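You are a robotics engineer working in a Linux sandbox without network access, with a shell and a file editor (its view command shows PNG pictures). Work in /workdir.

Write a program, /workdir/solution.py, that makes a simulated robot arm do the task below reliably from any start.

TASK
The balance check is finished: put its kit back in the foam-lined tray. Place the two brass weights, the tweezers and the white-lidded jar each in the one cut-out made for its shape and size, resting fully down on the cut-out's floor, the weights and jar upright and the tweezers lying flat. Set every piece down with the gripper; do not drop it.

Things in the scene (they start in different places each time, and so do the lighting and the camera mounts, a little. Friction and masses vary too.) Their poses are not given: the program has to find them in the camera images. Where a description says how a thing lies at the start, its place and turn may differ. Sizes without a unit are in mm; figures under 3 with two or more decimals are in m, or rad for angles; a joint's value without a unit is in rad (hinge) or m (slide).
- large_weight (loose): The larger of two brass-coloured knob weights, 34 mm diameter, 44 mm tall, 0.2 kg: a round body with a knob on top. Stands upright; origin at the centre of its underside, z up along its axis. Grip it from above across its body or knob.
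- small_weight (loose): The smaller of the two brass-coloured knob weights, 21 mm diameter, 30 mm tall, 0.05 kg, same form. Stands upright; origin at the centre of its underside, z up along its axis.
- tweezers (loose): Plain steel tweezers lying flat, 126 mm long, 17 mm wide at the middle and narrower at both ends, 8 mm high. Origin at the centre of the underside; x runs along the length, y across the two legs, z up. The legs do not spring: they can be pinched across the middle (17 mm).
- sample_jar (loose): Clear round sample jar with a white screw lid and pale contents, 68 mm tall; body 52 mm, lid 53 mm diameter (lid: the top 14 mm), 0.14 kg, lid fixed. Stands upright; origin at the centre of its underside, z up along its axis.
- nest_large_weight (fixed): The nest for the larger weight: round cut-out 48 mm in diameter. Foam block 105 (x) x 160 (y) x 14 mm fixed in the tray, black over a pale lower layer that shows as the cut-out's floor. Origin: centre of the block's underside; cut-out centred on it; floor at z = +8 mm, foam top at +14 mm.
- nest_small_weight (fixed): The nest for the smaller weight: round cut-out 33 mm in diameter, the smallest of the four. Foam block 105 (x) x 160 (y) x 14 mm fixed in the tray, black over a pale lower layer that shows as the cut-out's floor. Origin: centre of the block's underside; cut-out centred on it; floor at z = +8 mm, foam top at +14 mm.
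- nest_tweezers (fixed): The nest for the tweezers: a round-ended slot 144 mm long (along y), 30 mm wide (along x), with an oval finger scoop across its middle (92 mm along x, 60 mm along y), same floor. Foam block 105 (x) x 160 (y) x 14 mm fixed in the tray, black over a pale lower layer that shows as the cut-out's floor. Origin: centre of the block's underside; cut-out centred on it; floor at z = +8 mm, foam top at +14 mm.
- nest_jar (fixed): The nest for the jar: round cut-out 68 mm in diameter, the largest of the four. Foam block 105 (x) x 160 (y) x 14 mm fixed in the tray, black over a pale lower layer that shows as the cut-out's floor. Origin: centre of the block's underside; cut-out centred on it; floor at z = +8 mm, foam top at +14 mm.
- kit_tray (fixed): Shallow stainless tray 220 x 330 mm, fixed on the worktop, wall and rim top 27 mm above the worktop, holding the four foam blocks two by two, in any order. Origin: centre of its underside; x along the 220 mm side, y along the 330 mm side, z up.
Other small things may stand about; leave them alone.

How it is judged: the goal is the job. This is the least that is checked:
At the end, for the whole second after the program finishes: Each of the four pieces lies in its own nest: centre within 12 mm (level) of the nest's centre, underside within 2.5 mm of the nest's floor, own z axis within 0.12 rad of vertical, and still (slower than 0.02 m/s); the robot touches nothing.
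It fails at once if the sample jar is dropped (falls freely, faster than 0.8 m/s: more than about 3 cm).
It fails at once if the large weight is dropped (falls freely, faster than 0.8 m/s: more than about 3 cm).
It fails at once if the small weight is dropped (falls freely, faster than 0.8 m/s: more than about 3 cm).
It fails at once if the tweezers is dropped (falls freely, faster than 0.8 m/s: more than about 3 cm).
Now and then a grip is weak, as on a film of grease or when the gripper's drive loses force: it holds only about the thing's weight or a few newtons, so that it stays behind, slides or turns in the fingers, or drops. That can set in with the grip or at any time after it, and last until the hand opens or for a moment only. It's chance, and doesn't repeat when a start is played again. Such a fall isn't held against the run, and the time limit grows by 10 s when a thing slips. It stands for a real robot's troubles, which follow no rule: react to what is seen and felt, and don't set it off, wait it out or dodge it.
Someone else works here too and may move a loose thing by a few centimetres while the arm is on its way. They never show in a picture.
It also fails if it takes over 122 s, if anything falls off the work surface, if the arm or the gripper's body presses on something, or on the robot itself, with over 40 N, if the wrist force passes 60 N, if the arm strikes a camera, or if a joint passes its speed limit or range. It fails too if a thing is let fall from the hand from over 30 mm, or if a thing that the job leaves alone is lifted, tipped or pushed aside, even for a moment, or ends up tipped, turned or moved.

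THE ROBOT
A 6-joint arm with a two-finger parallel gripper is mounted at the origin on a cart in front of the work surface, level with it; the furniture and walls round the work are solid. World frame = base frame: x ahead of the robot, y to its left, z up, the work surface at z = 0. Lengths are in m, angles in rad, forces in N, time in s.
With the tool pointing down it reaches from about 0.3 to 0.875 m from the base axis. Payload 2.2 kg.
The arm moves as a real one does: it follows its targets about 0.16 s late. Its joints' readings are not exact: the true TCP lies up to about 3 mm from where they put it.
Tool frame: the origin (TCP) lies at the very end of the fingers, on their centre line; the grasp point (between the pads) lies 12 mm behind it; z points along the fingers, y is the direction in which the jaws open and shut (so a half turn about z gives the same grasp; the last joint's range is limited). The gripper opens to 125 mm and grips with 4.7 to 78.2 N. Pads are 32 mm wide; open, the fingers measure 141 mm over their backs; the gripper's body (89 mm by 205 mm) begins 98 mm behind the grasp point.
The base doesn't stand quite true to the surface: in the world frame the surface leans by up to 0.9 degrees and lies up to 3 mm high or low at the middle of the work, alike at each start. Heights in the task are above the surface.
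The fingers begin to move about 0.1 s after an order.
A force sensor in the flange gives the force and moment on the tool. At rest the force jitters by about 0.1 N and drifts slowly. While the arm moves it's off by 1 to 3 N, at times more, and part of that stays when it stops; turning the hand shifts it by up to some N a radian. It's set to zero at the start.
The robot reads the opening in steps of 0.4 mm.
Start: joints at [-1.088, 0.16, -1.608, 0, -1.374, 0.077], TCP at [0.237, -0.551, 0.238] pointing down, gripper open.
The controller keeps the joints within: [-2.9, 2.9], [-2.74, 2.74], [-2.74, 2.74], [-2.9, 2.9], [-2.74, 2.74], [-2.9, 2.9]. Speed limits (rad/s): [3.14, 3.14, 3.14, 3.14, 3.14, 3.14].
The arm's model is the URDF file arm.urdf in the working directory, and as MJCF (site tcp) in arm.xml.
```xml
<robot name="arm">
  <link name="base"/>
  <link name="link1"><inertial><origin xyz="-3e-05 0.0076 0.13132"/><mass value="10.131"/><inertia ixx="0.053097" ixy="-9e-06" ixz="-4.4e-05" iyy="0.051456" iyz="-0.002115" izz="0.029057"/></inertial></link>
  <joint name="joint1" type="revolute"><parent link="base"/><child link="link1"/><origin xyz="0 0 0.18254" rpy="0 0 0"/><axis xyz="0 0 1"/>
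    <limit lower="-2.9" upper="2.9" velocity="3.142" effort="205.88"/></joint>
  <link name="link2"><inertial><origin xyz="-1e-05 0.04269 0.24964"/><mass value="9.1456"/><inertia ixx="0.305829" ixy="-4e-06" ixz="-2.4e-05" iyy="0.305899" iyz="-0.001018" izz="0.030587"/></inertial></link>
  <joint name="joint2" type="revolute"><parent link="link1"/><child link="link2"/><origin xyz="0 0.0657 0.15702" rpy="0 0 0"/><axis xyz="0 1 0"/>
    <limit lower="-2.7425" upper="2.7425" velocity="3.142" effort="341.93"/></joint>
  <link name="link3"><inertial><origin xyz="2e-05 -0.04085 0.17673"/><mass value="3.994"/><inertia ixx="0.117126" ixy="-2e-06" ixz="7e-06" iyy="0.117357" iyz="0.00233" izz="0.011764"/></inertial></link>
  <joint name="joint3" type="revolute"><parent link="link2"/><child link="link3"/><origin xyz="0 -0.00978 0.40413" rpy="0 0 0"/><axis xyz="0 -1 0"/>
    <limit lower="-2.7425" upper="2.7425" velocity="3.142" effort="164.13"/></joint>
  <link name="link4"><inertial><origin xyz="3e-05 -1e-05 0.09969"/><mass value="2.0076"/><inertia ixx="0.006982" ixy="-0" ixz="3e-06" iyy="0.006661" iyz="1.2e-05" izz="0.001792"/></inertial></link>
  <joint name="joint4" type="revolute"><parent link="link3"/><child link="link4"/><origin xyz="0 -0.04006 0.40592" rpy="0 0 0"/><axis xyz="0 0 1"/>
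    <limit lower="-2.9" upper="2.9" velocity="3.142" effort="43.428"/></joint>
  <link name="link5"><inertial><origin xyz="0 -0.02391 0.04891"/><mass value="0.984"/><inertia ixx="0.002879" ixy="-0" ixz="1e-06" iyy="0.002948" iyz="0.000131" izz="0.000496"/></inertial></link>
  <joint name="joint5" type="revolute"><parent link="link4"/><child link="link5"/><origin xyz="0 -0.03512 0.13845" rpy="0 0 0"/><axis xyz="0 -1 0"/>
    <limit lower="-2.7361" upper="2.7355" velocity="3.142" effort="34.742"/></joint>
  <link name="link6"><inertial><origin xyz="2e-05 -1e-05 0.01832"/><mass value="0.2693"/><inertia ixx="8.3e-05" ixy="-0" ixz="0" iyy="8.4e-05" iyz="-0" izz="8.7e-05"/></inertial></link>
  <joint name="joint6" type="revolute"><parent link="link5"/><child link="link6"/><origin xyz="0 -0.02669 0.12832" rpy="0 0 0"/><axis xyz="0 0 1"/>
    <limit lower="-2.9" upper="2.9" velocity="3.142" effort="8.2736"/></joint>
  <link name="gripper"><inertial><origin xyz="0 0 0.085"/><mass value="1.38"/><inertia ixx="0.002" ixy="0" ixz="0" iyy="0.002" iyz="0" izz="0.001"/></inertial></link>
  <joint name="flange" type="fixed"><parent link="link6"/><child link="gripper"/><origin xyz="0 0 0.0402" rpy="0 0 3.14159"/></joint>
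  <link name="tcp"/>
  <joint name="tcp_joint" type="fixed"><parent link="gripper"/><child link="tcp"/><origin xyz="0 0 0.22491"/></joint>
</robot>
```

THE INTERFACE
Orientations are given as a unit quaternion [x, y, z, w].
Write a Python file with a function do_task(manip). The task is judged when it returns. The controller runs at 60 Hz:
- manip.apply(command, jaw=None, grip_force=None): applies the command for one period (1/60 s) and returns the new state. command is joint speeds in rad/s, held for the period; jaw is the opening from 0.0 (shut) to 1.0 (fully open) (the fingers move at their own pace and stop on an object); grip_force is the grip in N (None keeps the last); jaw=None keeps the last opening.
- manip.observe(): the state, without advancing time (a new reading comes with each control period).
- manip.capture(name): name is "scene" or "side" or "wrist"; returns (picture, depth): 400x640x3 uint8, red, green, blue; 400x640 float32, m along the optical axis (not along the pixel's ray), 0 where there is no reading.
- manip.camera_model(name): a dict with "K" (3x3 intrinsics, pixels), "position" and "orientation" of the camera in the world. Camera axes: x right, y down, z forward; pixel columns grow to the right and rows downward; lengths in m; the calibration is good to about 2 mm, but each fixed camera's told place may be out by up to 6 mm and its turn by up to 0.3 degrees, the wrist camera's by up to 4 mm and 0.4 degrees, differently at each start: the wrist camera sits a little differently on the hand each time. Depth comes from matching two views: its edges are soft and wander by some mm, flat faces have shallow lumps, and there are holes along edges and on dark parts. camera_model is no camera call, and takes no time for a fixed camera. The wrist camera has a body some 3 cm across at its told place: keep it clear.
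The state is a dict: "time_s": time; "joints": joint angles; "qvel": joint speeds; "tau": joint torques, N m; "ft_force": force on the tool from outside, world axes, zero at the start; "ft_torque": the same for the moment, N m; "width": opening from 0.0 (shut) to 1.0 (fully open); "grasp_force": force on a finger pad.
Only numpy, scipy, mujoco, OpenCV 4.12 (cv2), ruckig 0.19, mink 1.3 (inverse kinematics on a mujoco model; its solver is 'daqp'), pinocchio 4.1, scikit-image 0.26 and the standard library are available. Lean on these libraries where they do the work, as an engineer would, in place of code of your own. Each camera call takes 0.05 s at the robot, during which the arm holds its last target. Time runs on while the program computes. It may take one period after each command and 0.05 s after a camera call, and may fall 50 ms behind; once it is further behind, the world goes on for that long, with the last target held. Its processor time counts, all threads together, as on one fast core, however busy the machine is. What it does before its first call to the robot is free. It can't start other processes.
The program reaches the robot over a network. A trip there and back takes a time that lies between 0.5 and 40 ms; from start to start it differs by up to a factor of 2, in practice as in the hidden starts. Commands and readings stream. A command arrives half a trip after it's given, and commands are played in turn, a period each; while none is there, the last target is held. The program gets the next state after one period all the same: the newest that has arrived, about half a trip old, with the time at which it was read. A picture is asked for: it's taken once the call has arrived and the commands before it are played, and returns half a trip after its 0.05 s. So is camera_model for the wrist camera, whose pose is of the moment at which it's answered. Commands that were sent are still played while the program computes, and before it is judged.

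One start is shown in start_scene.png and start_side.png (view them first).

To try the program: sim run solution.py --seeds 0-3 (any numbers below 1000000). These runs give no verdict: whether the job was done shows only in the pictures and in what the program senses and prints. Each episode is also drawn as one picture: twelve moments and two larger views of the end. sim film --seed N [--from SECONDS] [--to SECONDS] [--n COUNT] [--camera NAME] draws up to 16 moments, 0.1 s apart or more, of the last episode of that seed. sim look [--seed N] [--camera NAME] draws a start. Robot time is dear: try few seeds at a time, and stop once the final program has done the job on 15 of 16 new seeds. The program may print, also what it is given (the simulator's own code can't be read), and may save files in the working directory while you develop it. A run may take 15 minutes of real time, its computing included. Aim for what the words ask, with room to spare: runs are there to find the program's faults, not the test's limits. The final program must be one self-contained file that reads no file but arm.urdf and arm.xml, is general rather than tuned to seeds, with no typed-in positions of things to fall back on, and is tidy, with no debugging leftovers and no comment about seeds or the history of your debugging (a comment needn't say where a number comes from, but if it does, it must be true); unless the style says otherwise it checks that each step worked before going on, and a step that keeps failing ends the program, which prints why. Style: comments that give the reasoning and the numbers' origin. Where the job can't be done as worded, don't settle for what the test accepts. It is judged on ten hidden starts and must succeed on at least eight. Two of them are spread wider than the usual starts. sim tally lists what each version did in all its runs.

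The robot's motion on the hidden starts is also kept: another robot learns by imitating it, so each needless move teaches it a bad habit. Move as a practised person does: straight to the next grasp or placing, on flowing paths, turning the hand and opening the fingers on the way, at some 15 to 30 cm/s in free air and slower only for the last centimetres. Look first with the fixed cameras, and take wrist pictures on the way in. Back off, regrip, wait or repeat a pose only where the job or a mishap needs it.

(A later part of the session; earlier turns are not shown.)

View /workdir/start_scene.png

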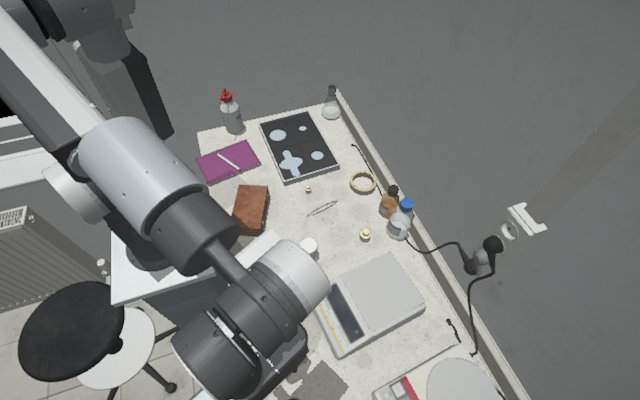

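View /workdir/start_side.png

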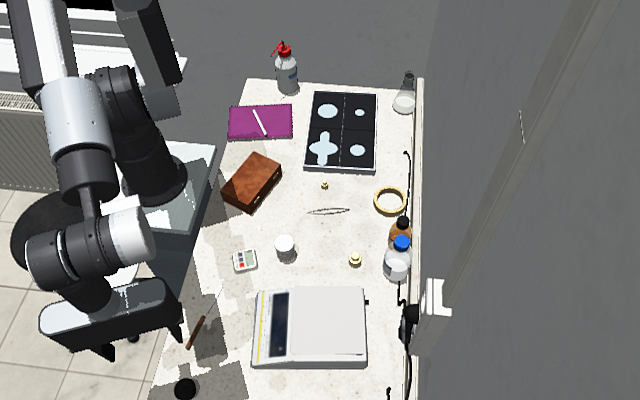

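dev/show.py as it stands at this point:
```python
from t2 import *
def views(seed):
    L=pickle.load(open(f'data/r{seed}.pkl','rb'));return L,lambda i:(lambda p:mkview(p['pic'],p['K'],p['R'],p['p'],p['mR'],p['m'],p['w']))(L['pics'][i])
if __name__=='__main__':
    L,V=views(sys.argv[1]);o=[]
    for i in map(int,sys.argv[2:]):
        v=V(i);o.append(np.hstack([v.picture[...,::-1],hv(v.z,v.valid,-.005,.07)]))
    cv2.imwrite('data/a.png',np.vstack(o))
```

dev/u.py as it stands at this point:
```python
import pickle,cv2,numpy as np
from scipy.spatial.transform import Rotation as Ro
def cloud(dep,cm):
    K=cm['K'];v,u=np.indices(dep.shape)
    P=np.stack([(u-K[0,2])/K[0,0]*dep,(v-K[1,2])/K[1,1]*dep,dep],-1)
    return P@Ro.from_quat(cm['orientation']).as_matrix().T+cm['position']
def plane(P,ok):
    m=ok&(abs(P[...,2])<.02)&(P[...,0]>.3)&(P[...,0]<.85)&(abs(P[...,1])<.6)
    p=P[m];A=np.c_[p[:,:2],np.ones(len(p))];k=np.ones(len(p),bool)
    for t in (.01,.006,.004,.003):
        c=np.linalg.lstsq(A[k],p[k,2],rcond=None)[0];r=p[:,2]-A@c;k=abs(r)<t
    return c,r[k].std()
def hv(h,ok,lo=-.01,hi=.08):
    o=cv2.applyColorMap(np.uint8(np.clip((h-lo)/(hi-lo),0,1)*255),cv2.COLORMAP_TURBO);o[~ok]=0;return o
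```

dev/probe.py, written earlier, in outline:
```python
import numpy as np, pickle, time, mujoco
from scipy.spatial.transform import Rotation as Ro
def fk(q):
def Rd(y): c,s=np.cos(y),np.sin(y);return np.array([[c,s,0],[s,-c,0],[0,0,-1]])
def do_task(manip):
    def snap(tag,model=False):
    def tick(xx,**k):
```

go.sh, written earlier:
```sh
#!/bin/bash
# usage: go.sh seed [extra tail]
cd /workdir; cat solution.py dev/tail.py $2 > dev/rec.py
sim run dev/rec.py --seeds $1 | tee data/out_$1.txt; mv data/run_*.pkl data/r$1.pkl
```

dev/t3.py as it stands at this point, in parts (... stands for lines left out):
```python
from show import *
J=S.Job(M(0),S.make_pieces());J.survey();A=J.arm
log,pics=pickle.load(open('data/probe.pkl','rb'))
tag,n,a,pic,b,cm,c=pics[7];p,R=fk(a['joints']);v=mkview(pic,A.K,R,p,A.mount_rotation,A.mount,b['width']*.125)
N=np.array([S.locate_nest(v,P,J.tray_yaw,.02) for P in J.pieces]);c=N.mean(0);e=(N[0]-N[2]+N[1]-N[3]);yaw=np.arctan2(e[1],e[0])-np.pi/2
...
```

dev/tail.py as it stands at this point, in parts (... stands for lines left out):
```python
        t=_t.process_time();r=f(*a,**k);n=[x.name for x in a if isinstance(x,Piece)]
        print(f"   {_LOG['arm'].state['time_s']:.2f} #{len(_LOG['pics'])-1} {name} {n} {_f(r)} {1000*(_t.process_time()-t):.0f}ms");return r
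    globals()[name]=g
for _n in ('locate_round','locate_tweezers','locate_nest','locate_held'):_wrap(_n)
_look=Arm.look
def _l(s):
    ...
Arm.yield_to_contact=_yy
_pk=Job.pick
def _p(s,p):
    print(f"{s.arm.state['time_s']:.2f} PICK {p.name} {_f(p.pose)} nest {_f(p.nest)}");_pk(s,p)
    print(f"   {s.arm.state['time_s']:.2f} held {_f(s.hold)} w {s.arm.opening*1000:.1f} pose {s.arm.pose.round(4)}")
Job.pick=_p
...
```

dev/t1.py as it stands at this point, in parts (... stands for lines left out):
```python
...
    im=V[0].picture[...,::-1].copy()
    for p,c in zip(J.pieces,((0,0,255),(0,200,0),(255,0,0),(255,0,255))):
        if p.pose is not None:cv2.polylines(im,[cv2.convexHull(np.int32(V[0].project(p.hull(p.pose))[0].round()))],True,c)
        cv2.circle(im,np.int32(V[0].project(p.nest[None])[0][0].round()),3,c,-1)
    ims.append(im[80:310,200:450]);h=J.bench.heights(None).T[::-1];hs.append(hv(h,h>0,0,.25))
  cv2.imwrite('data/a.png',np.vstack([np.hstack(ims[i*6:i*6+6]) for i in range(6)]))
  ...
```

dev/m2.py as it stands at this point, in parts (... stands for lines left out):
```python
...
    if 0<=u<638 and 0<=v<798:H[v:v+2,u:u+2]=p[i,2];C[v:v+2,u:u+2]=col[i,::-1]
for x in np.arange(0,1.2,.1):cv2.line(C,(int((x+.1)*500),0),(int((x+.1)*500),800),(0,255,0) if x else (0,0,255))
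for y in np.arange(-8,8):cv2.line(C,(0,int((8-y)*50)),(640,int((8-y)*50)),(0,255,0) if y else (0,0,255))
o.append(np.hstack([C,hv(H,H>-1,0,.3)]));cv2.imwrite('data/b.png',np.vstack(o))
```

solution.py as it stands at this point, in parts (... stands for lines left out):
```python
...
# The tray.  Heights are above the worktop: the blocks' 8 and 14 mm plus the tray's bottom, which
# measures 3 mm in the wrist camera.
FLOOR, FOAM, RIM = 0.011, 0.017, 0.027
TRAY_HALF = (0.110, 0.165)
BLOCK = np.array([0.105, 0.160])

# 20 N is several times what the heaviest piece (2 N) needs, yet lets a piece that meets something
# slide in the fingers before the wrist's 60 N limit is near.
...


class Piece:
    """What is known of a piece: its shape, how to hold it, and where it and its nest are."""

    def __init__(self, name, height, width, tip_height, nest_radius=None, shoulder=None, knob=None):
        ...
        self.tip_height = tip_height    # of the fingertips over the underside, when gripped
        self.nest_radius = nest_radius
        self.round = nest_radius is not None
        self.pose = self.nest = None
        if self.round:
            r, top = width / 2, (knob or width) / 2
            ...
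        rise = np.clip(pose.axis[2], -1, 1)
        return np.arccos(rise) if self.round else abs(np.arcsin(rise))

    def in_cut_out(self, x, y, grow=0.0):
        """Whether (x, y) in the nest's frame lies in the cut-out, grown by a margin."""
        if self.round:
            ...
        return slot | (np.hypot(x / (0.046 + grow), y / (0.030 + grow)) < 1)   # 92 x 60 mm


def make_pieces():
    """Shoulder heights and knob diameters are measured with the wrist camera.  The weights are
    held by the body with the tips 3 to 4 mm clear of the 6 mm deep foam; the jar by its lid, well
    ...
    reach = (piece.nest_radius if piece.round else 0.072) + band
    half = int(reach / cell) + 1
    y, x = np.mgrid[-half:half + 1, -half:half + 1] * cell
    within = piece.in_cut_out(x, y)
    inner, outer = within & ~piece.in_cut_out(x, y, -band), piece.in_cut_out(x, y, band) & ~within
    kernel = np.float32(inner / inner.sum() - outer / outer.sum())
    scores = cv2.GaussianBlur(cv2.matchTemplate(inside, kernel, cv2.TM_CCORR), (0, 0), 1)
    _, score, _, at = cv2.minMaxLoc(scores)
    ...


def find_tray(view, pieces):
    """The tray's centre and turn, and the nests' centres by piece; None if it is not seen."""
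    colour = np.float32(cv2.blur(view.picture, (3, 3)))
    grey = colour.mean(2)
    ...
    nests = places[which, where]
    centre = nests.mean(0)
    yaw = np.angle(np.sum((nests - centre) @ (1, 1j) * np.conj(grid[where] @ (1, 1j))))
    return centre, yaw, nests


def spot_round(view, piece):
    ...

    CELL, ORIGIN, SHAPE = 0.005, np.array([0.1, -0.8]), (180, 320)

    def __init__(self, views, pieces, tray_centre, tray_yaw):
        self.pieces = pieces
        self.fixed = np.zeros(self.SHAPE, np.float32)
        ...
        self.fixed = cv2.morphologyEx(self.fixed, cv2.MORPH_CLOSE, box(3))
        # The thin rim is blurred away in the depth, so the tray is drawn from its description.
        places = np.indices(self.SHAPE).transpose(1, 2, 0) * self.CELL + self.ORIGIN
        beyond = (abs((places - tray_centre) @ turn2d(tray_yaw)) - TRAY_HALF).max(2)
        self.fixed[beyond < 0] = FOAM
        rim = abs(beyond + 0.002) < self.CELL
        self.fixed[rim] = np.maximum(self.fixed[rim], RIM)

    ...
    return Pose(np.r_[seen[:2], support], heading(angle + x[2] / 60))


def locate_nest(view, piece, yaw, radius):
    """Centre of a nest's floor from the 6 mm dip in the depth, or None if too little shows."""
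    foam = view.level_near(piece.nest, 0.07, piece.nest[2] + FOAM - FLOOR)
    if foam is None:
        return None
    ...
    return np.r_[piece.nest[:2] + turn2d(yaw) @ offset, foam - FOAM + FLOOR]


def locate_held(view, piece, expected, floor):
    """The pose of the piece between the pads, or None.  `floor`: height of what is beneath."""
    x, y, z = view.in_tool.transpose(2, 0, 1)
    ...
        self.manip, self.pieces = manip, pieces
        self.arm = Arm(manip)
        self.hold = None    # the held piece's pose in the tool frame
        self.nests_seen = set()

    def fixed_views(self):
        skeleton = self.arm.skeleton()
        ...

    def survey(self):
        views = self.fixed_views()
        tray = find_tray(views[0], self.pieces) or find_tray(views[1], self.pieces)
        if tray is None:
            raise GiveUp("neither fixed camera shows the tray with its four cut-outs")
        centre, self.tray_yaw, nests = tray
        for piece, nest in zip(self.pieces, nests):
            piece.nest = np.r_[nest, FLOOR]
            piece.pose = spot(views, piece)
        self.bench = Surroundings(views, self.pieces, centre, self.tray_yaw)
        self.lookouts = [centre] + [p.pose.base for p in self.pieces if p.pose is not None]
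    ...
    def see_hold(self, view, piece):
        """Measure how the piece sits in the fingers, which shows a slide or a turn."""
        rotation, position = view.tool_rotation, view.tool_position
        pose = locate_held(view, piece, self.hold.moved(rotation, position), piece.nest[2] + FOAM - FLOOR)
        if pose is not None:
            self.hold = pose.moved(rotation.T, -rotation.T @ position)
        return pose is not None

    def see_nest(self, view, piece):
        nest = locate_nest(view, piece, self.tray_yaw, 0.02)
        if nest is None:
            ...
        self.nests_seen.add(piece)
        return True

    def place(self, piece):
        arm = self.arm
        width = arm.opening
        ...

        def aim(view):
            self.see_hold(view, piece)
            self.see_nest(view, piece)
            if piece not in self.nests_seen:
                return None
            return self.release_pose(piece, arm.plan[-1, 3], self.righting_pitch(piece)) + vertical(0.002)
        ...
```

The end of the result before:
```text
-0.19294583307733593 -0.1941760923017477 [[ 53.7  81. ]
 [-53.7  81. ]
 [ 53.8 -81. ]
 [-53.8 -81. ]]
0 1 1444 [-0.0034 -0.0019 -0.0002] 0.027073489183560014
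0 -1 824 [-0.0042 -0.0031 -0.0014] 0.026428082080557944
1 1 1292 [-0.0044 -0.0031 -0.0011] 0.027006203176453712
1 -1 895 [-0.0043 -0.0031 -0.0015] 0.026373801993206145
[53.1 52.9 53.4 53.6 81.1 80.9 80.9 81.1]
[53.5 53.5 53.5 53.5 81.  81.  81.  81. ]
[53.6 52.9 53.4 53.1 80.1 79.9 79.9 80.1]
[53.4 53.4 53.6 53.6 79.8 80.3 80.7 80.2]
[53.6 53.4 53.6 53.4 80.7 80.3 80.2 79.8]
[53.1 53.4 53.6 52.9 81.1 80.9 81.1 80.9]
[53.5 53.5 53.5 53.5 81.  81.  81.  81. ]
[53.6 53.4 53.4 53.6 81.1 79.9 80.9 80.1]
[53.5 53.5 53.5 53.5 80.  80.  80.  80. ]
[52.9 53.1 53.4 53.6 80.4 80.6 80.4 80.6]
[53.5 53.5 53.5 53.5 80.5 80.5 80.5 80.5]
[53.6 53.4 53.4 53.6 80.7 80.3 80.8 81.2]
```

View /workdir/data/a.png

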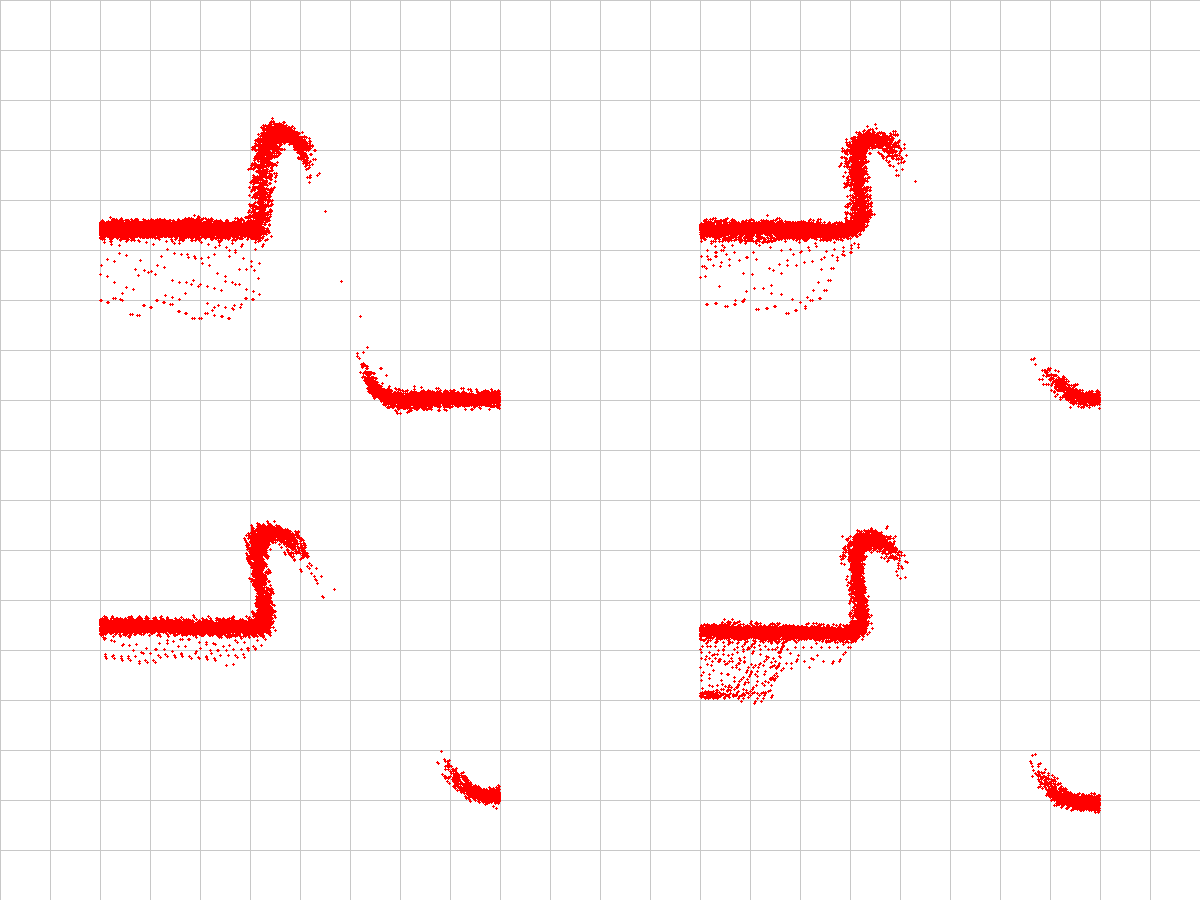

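```bash
cd /workdir; python - <<'E'
s=open('solution.py').read()
def rep(a,b,n=1):
    global s
    assert s.count(a)>=1,a
    s=s.replace(a,b)
def cut(a,b,new):
    global s
    i=s.index(a);j=s.index(b,i);s=s[:i]+new+s[j:]
rep('''TRAY_HALF = (0.110, 0.165)
BLOCK = np.array([0.105, 0.160])
''','''RIM_HALF = np.array([0.1082, 0.1632])   # to the rim's crest, measured; the tray is 220 x 330 mm
BLOCK = np.array([0.107, 0.162])        # pitch of the 105 x 160 mm blocks, measured
''')
cut("    def in_cut_out","def make_pieces",'''    def cut_out_distance(self, x, y):
        """Signed distance from the edge of the piece's cut-out, in the nest's frame."""
        if self.round:
            return np.hypot(x, y) - self.nest_radius
        slot = np.hypot(x, np.maximum(abs(y) - 0.057, 0)) - 0.015      # 144 x 30 mm
        scale = np.hypot(x / 0.046, y / 0.030) + 1e-9                   # oval, 92 x 60 mm
        return np.minimum(slot, (scale - 1) * scale / (np.hypot(x / 0.046 ** 2, y / 0.030 ** 2) + 1e-9))


@dataclass
class Tray:
    centre: np.ndarray      # of its underside
    yaw: float
    blocks: dict            # for each piece, its nest's place in the tray's frame

    def nest(self, piece):
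        """Centre of the floor of a piece's cut-out."""
        return self.centre + np.r_[turn2d(self.yaw) @ self.blocks[piece], FLOOR]

    def local(self, points):
        return (points[..., :2] - self.centre[:2]) @ turn2d(self.yaw)

    def beyond_rim(self, points):
        return (abs(self.local(points)) - RIM_HALF).max(-1)


''')
rep('''and where it and its nest are."""''','''and where it is."""''')
rep("self.pose = self.nest = None","self.pose = None")
rep('''    within = piece.in_cut_out(x, y)
    inner, outer = within & ~piece.in_cut_out(x, y, -band), piece.in_cut_out(x, y, band) & ~within
''','''    distance = piece.cut_out_distance(x, y)
    inner, outer = (distance < 0) & (distance > -band), (distance > 0) & (distance < band)
''')
rep('''"""The tray's centre and turn, and the nests' centres by piece; None if it is not seen."""''','''"""The tray, with the block that belongs to each piece; None if it is not seen."""''')
rep("    return centre, yaw, nests\n","    return Tray(np.r_[centre, 0], yaw, dict(zip(pieces, grid[where])))\n")
rep("views, pieces, tray_centre, tray_yaw)","views, pieces, tray)")
rep('''(abs((places - tray_centre) @ turn2d(tray_yaw)) - TRAY_HALF).max(2)''','tray.beyond_rim(places)')
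rep("abs(beyond + 0.002) <","abs(beyond) <")
cut("def locate_nest","def locate_held",'''def locate_tray(view, tray, near):
    """The tray's pose refined on its rim and the edges of its cut-outs, or None if too little of
    them shows.  It is fitted as a whole because the hand hides the very nest that it is heading
    for.  The height is taken from the foam about `near`."""
    foam = view.level_near(near, 0.06, tray.centre[2] + FOAM)
    if foam is None:
        return None
    over = view.z - foam
    blocked = cv2.dilate(np.uint8(~view.valid | (over > RIM - FOAM + 0.004)), box(7)) > 0
    rim = view.points[view.clean & ~blocked & (over > RIM - FOAM - 0.0025)]
    rim = rim[abs(tray.beyond_rim(rim)) < 0.02]
    sight = rim - view.position     # the side of the bead that shows is some 1.5 mm before its axis
    rim = rim + 0.0015 * sight / np.linalg.norm(sight, axis=1, keepdims=True)
    edge = view.points[view.clean & ~blocked & (abs(over + 0.003) < 0.0008)]
    owners = np.array([abs(piece.cut_out_distance(*(tray.local(edge) - block).T))
                       for piece, block in tray.blocks.items()])
    close = (owners.min(0) < 0.02) & (tray.beyond_rim(edge) < -0.004)
    step = (len(rim) + close.sum()) // 500 + 1
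    rim, edge, owners = rim[::step], edge[close][::step], owners.argmin(0)[close][::step]
    if len(rim) + len(edge) < 100:
        return None

    def tray_of(x):     # mm, mm, and about mm at the rim
        return Tray(np.r_[tray.centre[:2] + (x[:2] - 10) / 1000, foam - FOAM],
                    tray.yaw + (x[2] - 10) / 150, tray.blocks)

    def residuals(x):
        guess = tray_of(x)
        local = guess.local(edge)
        parts = [piece.cut_out_distance(*(local[owners == k] - block).T)
                 for k, (piece, block) in enumerate(tray.blocks.items())]
        return 1000 * np.concatenate([guess.beyond_rim(rim), *parts])

    x = np.full(3, 10.0)
    for scale in (5.0, 1.0):
        result = optimize.least_squares(residuals, x, loss="cauchy", f_scale=scale, max_nfev=12,
                                        xtol=1e-3, ftol=1e-3)
        x = result.x
    fitting = abs(result.fun) < 2
    # Enough points must pin each direction: one straight side alone would let the tray slide.
    slopes = optimize.approx_fprime(x, residuals, 0.01)[fitting]
    if fitting.mean() < 0.6 or np.linalg.eigvalsh(slopes.T @ slopes)[0] < 8:
        return None
    return tray_of(x)


''')
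cut("        tray = find_tray(views[0]","    def order",'''        self.tray = find_tray(views[0], self.pieces) or find_tray(views[1], self.pieces)
        if self.tray is None:
            raise GiveUp("neither fixed camera shows the tray with its four cut-outs")
        for piece in self.pieces:
            piece.pose = spot(views, piece)
        self.bench = Surroundings(views, self.pieces, self.tray)
        self.lookouts = [self.tray.centre] + [p.pose.base for p in self.pieces if p.pose is not None]

''')
rep("        self.nests_seen = set()\n","        self.tray_seen = False      # by the wrist camera\n")
cut("    def see_nest","    def place(",'''    def see_tray(self, view, piece):
        tray = locate_tray(view, self.tray, self.tray.nest(piece))
        if tray is not None:
            self.tray, self.tray_seen = tray, True

''')
rep('''            self.see_nest(view, piece)
            if piece not in self.nests_seen:''','''            self.see_tray(view, piece)
            if not self.tray_seen:''')
rep("piece.nest[2] + FOAM - FLOOR","self.tray.centre[2] + FOAM")
import re
s=re.sub(r"piece\.nest\b(?!_)","self.tray.nest(piece)",s)
rep("self.tray_yaw","self.tray.yaw")
open('solution.py','w').write(s)
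E
sed -i "s/'locate_nest'/'locate_tray'/; s/{_f(p.nest)}/{_f(s.tray.nest(p))}/; s/^def _f(r):/def _f(r):\n    if isinstance(r,Tray):return f'{(r.centre*1000).round(1)} yaw {np.degrees(r.yaw):.2f}'/" dev/tail.py
sed -i 's/p\.nest\[None\]/J.tray.nest(p)[None]/' dev/t1.py
cat > dev/t3.py <<'E'
from show import *
J=S.Job(M(0),S.make_pieces());J.survey();A=J.arm
log,pics=pickle.load(open('data/probe.pkl','rb'))
print('ref 533.4 213.15',np.degrees(-.19295))
for i in range(2,12):
    tag,n,a,pic,b,cm,c=pics[i];p,R=fk(a['joints']+(b['joints']-a['joints'])/7);v=mkview(pic,A.K,R,p,A.mount_rotation,A.mount,b['width']*.125)
    t=time.process_time();r=S.locate_tray(v,J.tray,J.tray.nest(J.pieces[2]));print(i,r and ((r.centre*1000).round(1),np.degrees(r.yaw).round(2)),time.process_time()-t)
J=S.Job(M(1),S.make_pieces());J.survey();L,V=views(1);print(J.tray.centre)
for i in range(3,9):
    r=S.locate_tray(V(i),J.tray,J.tray.nest(J.pieces[0]));print(i,r and ((r.nest(J.pieces[0])*1000).round(1),np.degrees(r.yaw).round(2)))
E
python dev/t3.py && dev/go.sh 1
```

```text
ref 533.4 213.15 -11.055220657049235
2 (array([5.344e+02, 2.112e+02, 4.000e-01]), np.float64(-11.34)) 0.01937072399999984
3 (array([5.334e+02, 2.122e+02, 1.000e-01]), np.float64(-10.92)) 0.01574213000000002
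4 (array([5.335e+02, 2.118e+02, 1.000e-01]), np.float64(-10.93)) 0.017953750000000213
5 (array([ 5.339e+02,  2.128e+02, -3.000e-01]), np.float64(-11.11)) 0.01612295500000016
6 (array([533.8, 212.5,  -0.9]), np.float64(-11.0)) 0.01893966399999991
7 (array([533.6, 213. ,  -1.3]), np.float64(-10.94)) 0.01823554999999999
8 (array([533.8, 213.1,  -0.8]), np.float64(-11.07)) 0.015952539999999793
9 None 0.0022754400000000174
10 (array([ 5.336e+02,  2.119e+02, -1.000e-01]), np.float64(-10.72)) 0.016111296000000053
11 None 0.014011534999999853
[0.58491343 0.22865199 0.        ]
3 (array([650.1, 162.4,   9.9]), np.float64(10.32))
4 (array([649.9, 162.7,  10. ]), np.float64(10.46))
5 (array([649.9, 163. ,   9.8]), np.float64(10.48))
6 (array([649.9, 163. ,   9.9]), np.float64(10.42))
7 (array([650.1, 163.2,  10. ]), np.float64(10.61))
8 (array([650. , 163.1,  10. ]), np.float64(10.44))
seed 1: ran (27.14 s, 0.72 s of it while the program computed)
  peaks (forces smoothed over 0.04 s; joint_speed as a share of its limit): {'wrist_N': 9.2, 'joint_speed': 0.54}
  printed:
    0.07 PICK large weight [ 530.2 -258.1    0. ] ax [0. 0. 1.] nest [652.2 158.   11. ]
       2.34 #1 locate_round ['large weight'] [ 527.6 -247.3    0.6] ax [-0. -0.  1.] 21ms
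       2.74 #2 locate_round ['large weight'] [ 527.1 -246.6    0.6] ax [ 0.   -0.01  1.  ] 16ms
       3.58 held [-1.6  0.  11. ] ax [ 0.02  0.   -1.  ] w 33.1 pose [ 0.5271 -0.2467  0.0106 -1.1655  0.    ]
       5.58 #3 locate_held ['large weight'] [626.2  70.3  89.9] ax [-0.02 -0.    1.  ] 15ms
          hold [-1.1 -0.3 10.9] ax [-0.    0.02 -1.  ]
       5.58 #3 locate_tray [] [582.9 232.3  -1.1] yaw 10.40 15ms
       5.96 #4 locate_held ['large weight'] [646.  139.8  52.5] ax [-0.01 -0.    1.  ] 16ms
          hold [-1.1 -0.5 11. ] ax [-0.    0.01 -1.  ]
       5.96 #4 locate_tray [] [582.5 232.7  -0.9] yaw 10.53 16ms
       6.71 contact tcp [651.5 161.   20.9] cmd 17.1 end 16.1 push [-0.4  0.   5.6]
       6.95 #5 locate_round ['large weight'] [651.9 162.3  10.1] ax [-0.01 -0.01  1.  ] 27ms
    6.95 PICK small weight [619.3   3.4   0. ] ax [0. 0. 1.] nest [515.1 302.6  10.1]
       8.00 #6 locate_round ['small weight'] [618.6   8.2  -0.8] ax [ 0.01 -0.02  1.  ] 16ms
       8.38 #7 locate_round ['small weight'] [619.1   8.7  -0.7] ax [-0.04 -0.04  1.  ] 20ms
       9.12 held [-0.9  0.   9.8] ax [ 0.04  0.   -1.  ] w 19.6 pose [ 0.6187  0.0083  0.0083 -1.3618  0.    ]
       10.63 #8 locate_held ['small weight'] [546.5 215.2  53.8] ax [-0.05 -0.03  1.  ] 16ms
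          hold [-0.7 -0.6  9.7] ax [ 0.02  0.06 -1.  ]
       10.63 #8 locate_tray [] [582.8 233.3  -2. ] yaw 10.45 12ms
       11.02 #9 locate_held ['small weight'] [522.6 282.1  44.3] ax [-0.01 -0.01  1.  ] 12ms
          hold [-0.3  0.2  9.8] ax [ 0.01  0.01 -1.  ]
       11.02 #9 locate_tray [] [582.7 232.9  -2. ] yaw 10.42 16ms
       11.70 contact tcp [517.2 302.3  18.8] cmd 15.6 end 13.8 push [-1.2 -1.1  4.3]
       11.95 #10 locate_round ['small weight'] None 24ms
    11.9 s: the small weight is not seen to sit in its nest
       12.22 #11 locate_round ['small weight'] [517.8 302.8   9.1] ax [-0.02 -0.01  1.  ] 28ms
    12.22 PICK jar [533.2 -52.7   0. ] ax [0. 0. 1.] nest [544.7 143.5   9. ]
       13.89 #12 locate_round ['jar'] [533.4 -39.2  -0.7] ax [-0.    0.01  1.  ] 24ms
       14.28 #13 locate_round ['jar'] [529.3 -42.9  -0.8] ax [-0.01  0.    1.  ] 24ms
       15.14 held [-0.8  0.  31. ] ax [-0.  0. -1.] w 52.0 pose [ 0.5291 -0.0428  0.0292 -1.3618  0.    ]
       16.29 #14 locate_held ['jar'] [537.8  55.   55.9] ax [-0.  0.  1.] 14ms
          hold [-1.3 -0.3 30.7] ax [-0.  0. -1.]
       16.29 #14 locate_tray [] [582.7 232.1  -1.6] yaw 10.35 12ms
       16.68 #15 locate_held ['jar'] [544.  123.3  44.7] ax [-0.  0.  1.] 16ms
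          hold [-1.3 -0.6 30.7] ax [-0.  0. -1.]
       16.68 #15 locate_tray [] [582.6 232.5  -1.2] yaw 10.48 16ms
       17.39 contact tcp [546.2 141.1  40.3] cmd 36.8 end 35.5 push [-0.1 -0.3  5.1]
       17.64 #16 locate_round ['jar'] [547.5 142.5   9.9] ax [-0.01  0.    1.  ] 32ms
    17.64 PICK tweezers [ 474.5 -144.     0. ] ax [1. 0. 0.] nest [620.5 321.9   9.8]
       19.27 #17 locate_tweezers [] [ 4.754e+02 -1.405e+02  1.000e-01] ax [1.   0.03 0.  ] 20ms
       19.69 #18 locate_tweezers [] None 13ms
       19.69 #18 locate_tweezers [] None 44ms
    19.7 s: no steady sight of the tweezers
       19.92 #19 locate_tweezers [] [ 474.7 -140.4    0.5] ax [1.   0.03 0.  ] 142ms
    19.92 PICK tweezers [ 474.7 -140.4    0.5] ax [1.   0.03 0.  ] nest [620.5 321.9   9.8]
       20.08 #20 locate_tweezers [] [ 4.750e+02 -1.406e+02  3.000e-01] ax [1.   0.02 0.  ] 16ms
       20.93 held [-0.2  0.   1.9] ax [1. 0. 0.] w 16.7 pose [ 0.475  -0.1406  0.0018  0.0243  0.    ]
       23.02 #21 locate_held ['tweezers'] None 4ms
          hold [-0.2  0.   1.9] ax [1. 0. 0.]
       23.02 #21 locate_tray [] [582.8 233.3  -1.7] yaw 10.50 12ms
       23.42 #22 locate_held ['tweezers'] None 4ms
          hold [-0.2  0.   1.9] ax [1. 0. 0.]
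       23.42 #22 locate_tray [] [582.5 233.   -1.7] yaw 10.57 16ms
       24.13 contact tcp [622.1 322.1  11.4] cmd 7.7 end 6.2 push [-0.9  0.   5.4]
       24.38 #23 locate_tweezers [] [622.5 322.4   9.7] ax [ 0.18 -0.98  0.  ] 24ms
       25.68 #24 locate_round ['large weight'] None 10ms
       25.68 #24 locate_round ['small weight'] [517.  303.1   8.5] ax [ 0.05 -0.    1.  ] 20ms
       25.68 #24 locate_round ['jar'] None 28ms
       25.68 #24 locate_tweezers [] [623. 323.  10.] ax [ 0.19 -0.98  0.  ] 20ms
    All four pieces are in their nests.
seed 1 drawn, picture: /workdir/pics/film_41_1.png
1 run
```

View /workdir/pics/film_41_1.png

```bash
cd /workdir; python dev/show.py 1 10 12 18 22 24
cat > dev/plot.py <<'E'
from u import *
from probe import fk
import sys
L=pickle.load(open(f'data/r{sys.argv[1]}.pkl','rb'));st=L['steps']
t=np.array([s[0]['time_s'] for s in st]);P=np.array([fk(s[0]['joints'])[0] for s in st]);C=np.array([s[1] for s in st])
v=np.r_[0,0,np.linalg.norm(P[4:]-P[:-4],axis=1)/(t[4:]-t[:-4]+1e-9),0,0]
F=np.array([s[0]['ft_force'] for s in st]);W=np.array([s[0]['width']*125 for s in st]);G=np.array([s[0]['grasp_force'] for s in st]);Q=np.array([abs(s[0]['qvel']).max() for s in st]);U=np.array([abs(s[3]).max() for s in st])
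t0,t1=(float(sys.argv[2]),float(sys.argv[3])) if len(sys.argv)>2 else (0,t[-1])
I=np.full((1250,1700,3),255,np.uint8);X=(t-t0)/(t1-t0)*1650+40
for s in np.arange(np.ceil(t0),t1):x=int((s-t0)/(t1-t0)*1650+40);cv2.line(I,(x,0),(x,900),(220,220,220));cv2.putText(I,str(int(s)),(x,912),0,.4,0)
for k,(nm,ys,lo,hi) in enumerate((('z',[P[:,2],C[:,2]],0,.2),('speed',[v],0,.35),('Fz',[F[:,2]],-10,10),('w,grip',[W,G],0,80),('yaw,qd,cmd',[C[:,3],Q,U],-3,3))):
    cv2.putText(I,f'{nm} {lo}..{hi}',(0,k*180+15),0,.5,0);cv2.line(I,(0,k*180+180),(1700,k*180+180),0)
    for y,c in zip(ys,((255,0,0),(0,0,255),(0,160,0))):cv2.polylines(I,[np.int32(np.c_[X,k*180+180-np.clip((y-lo)/(hi-lo),0,1)*180])],False,c)
k=(t>=t0)&(t<=t1);cv2.polylines(I,[np.int32(np.c_[1050+P[k,1]*1700,1240-P[k,2]*1700])],False,(255,0,0))
cv2.imwrite('data/b.png',I)
E
python dev/plot.py 1
```

View /workdir/data/a.png

View /workdir/data/b.png

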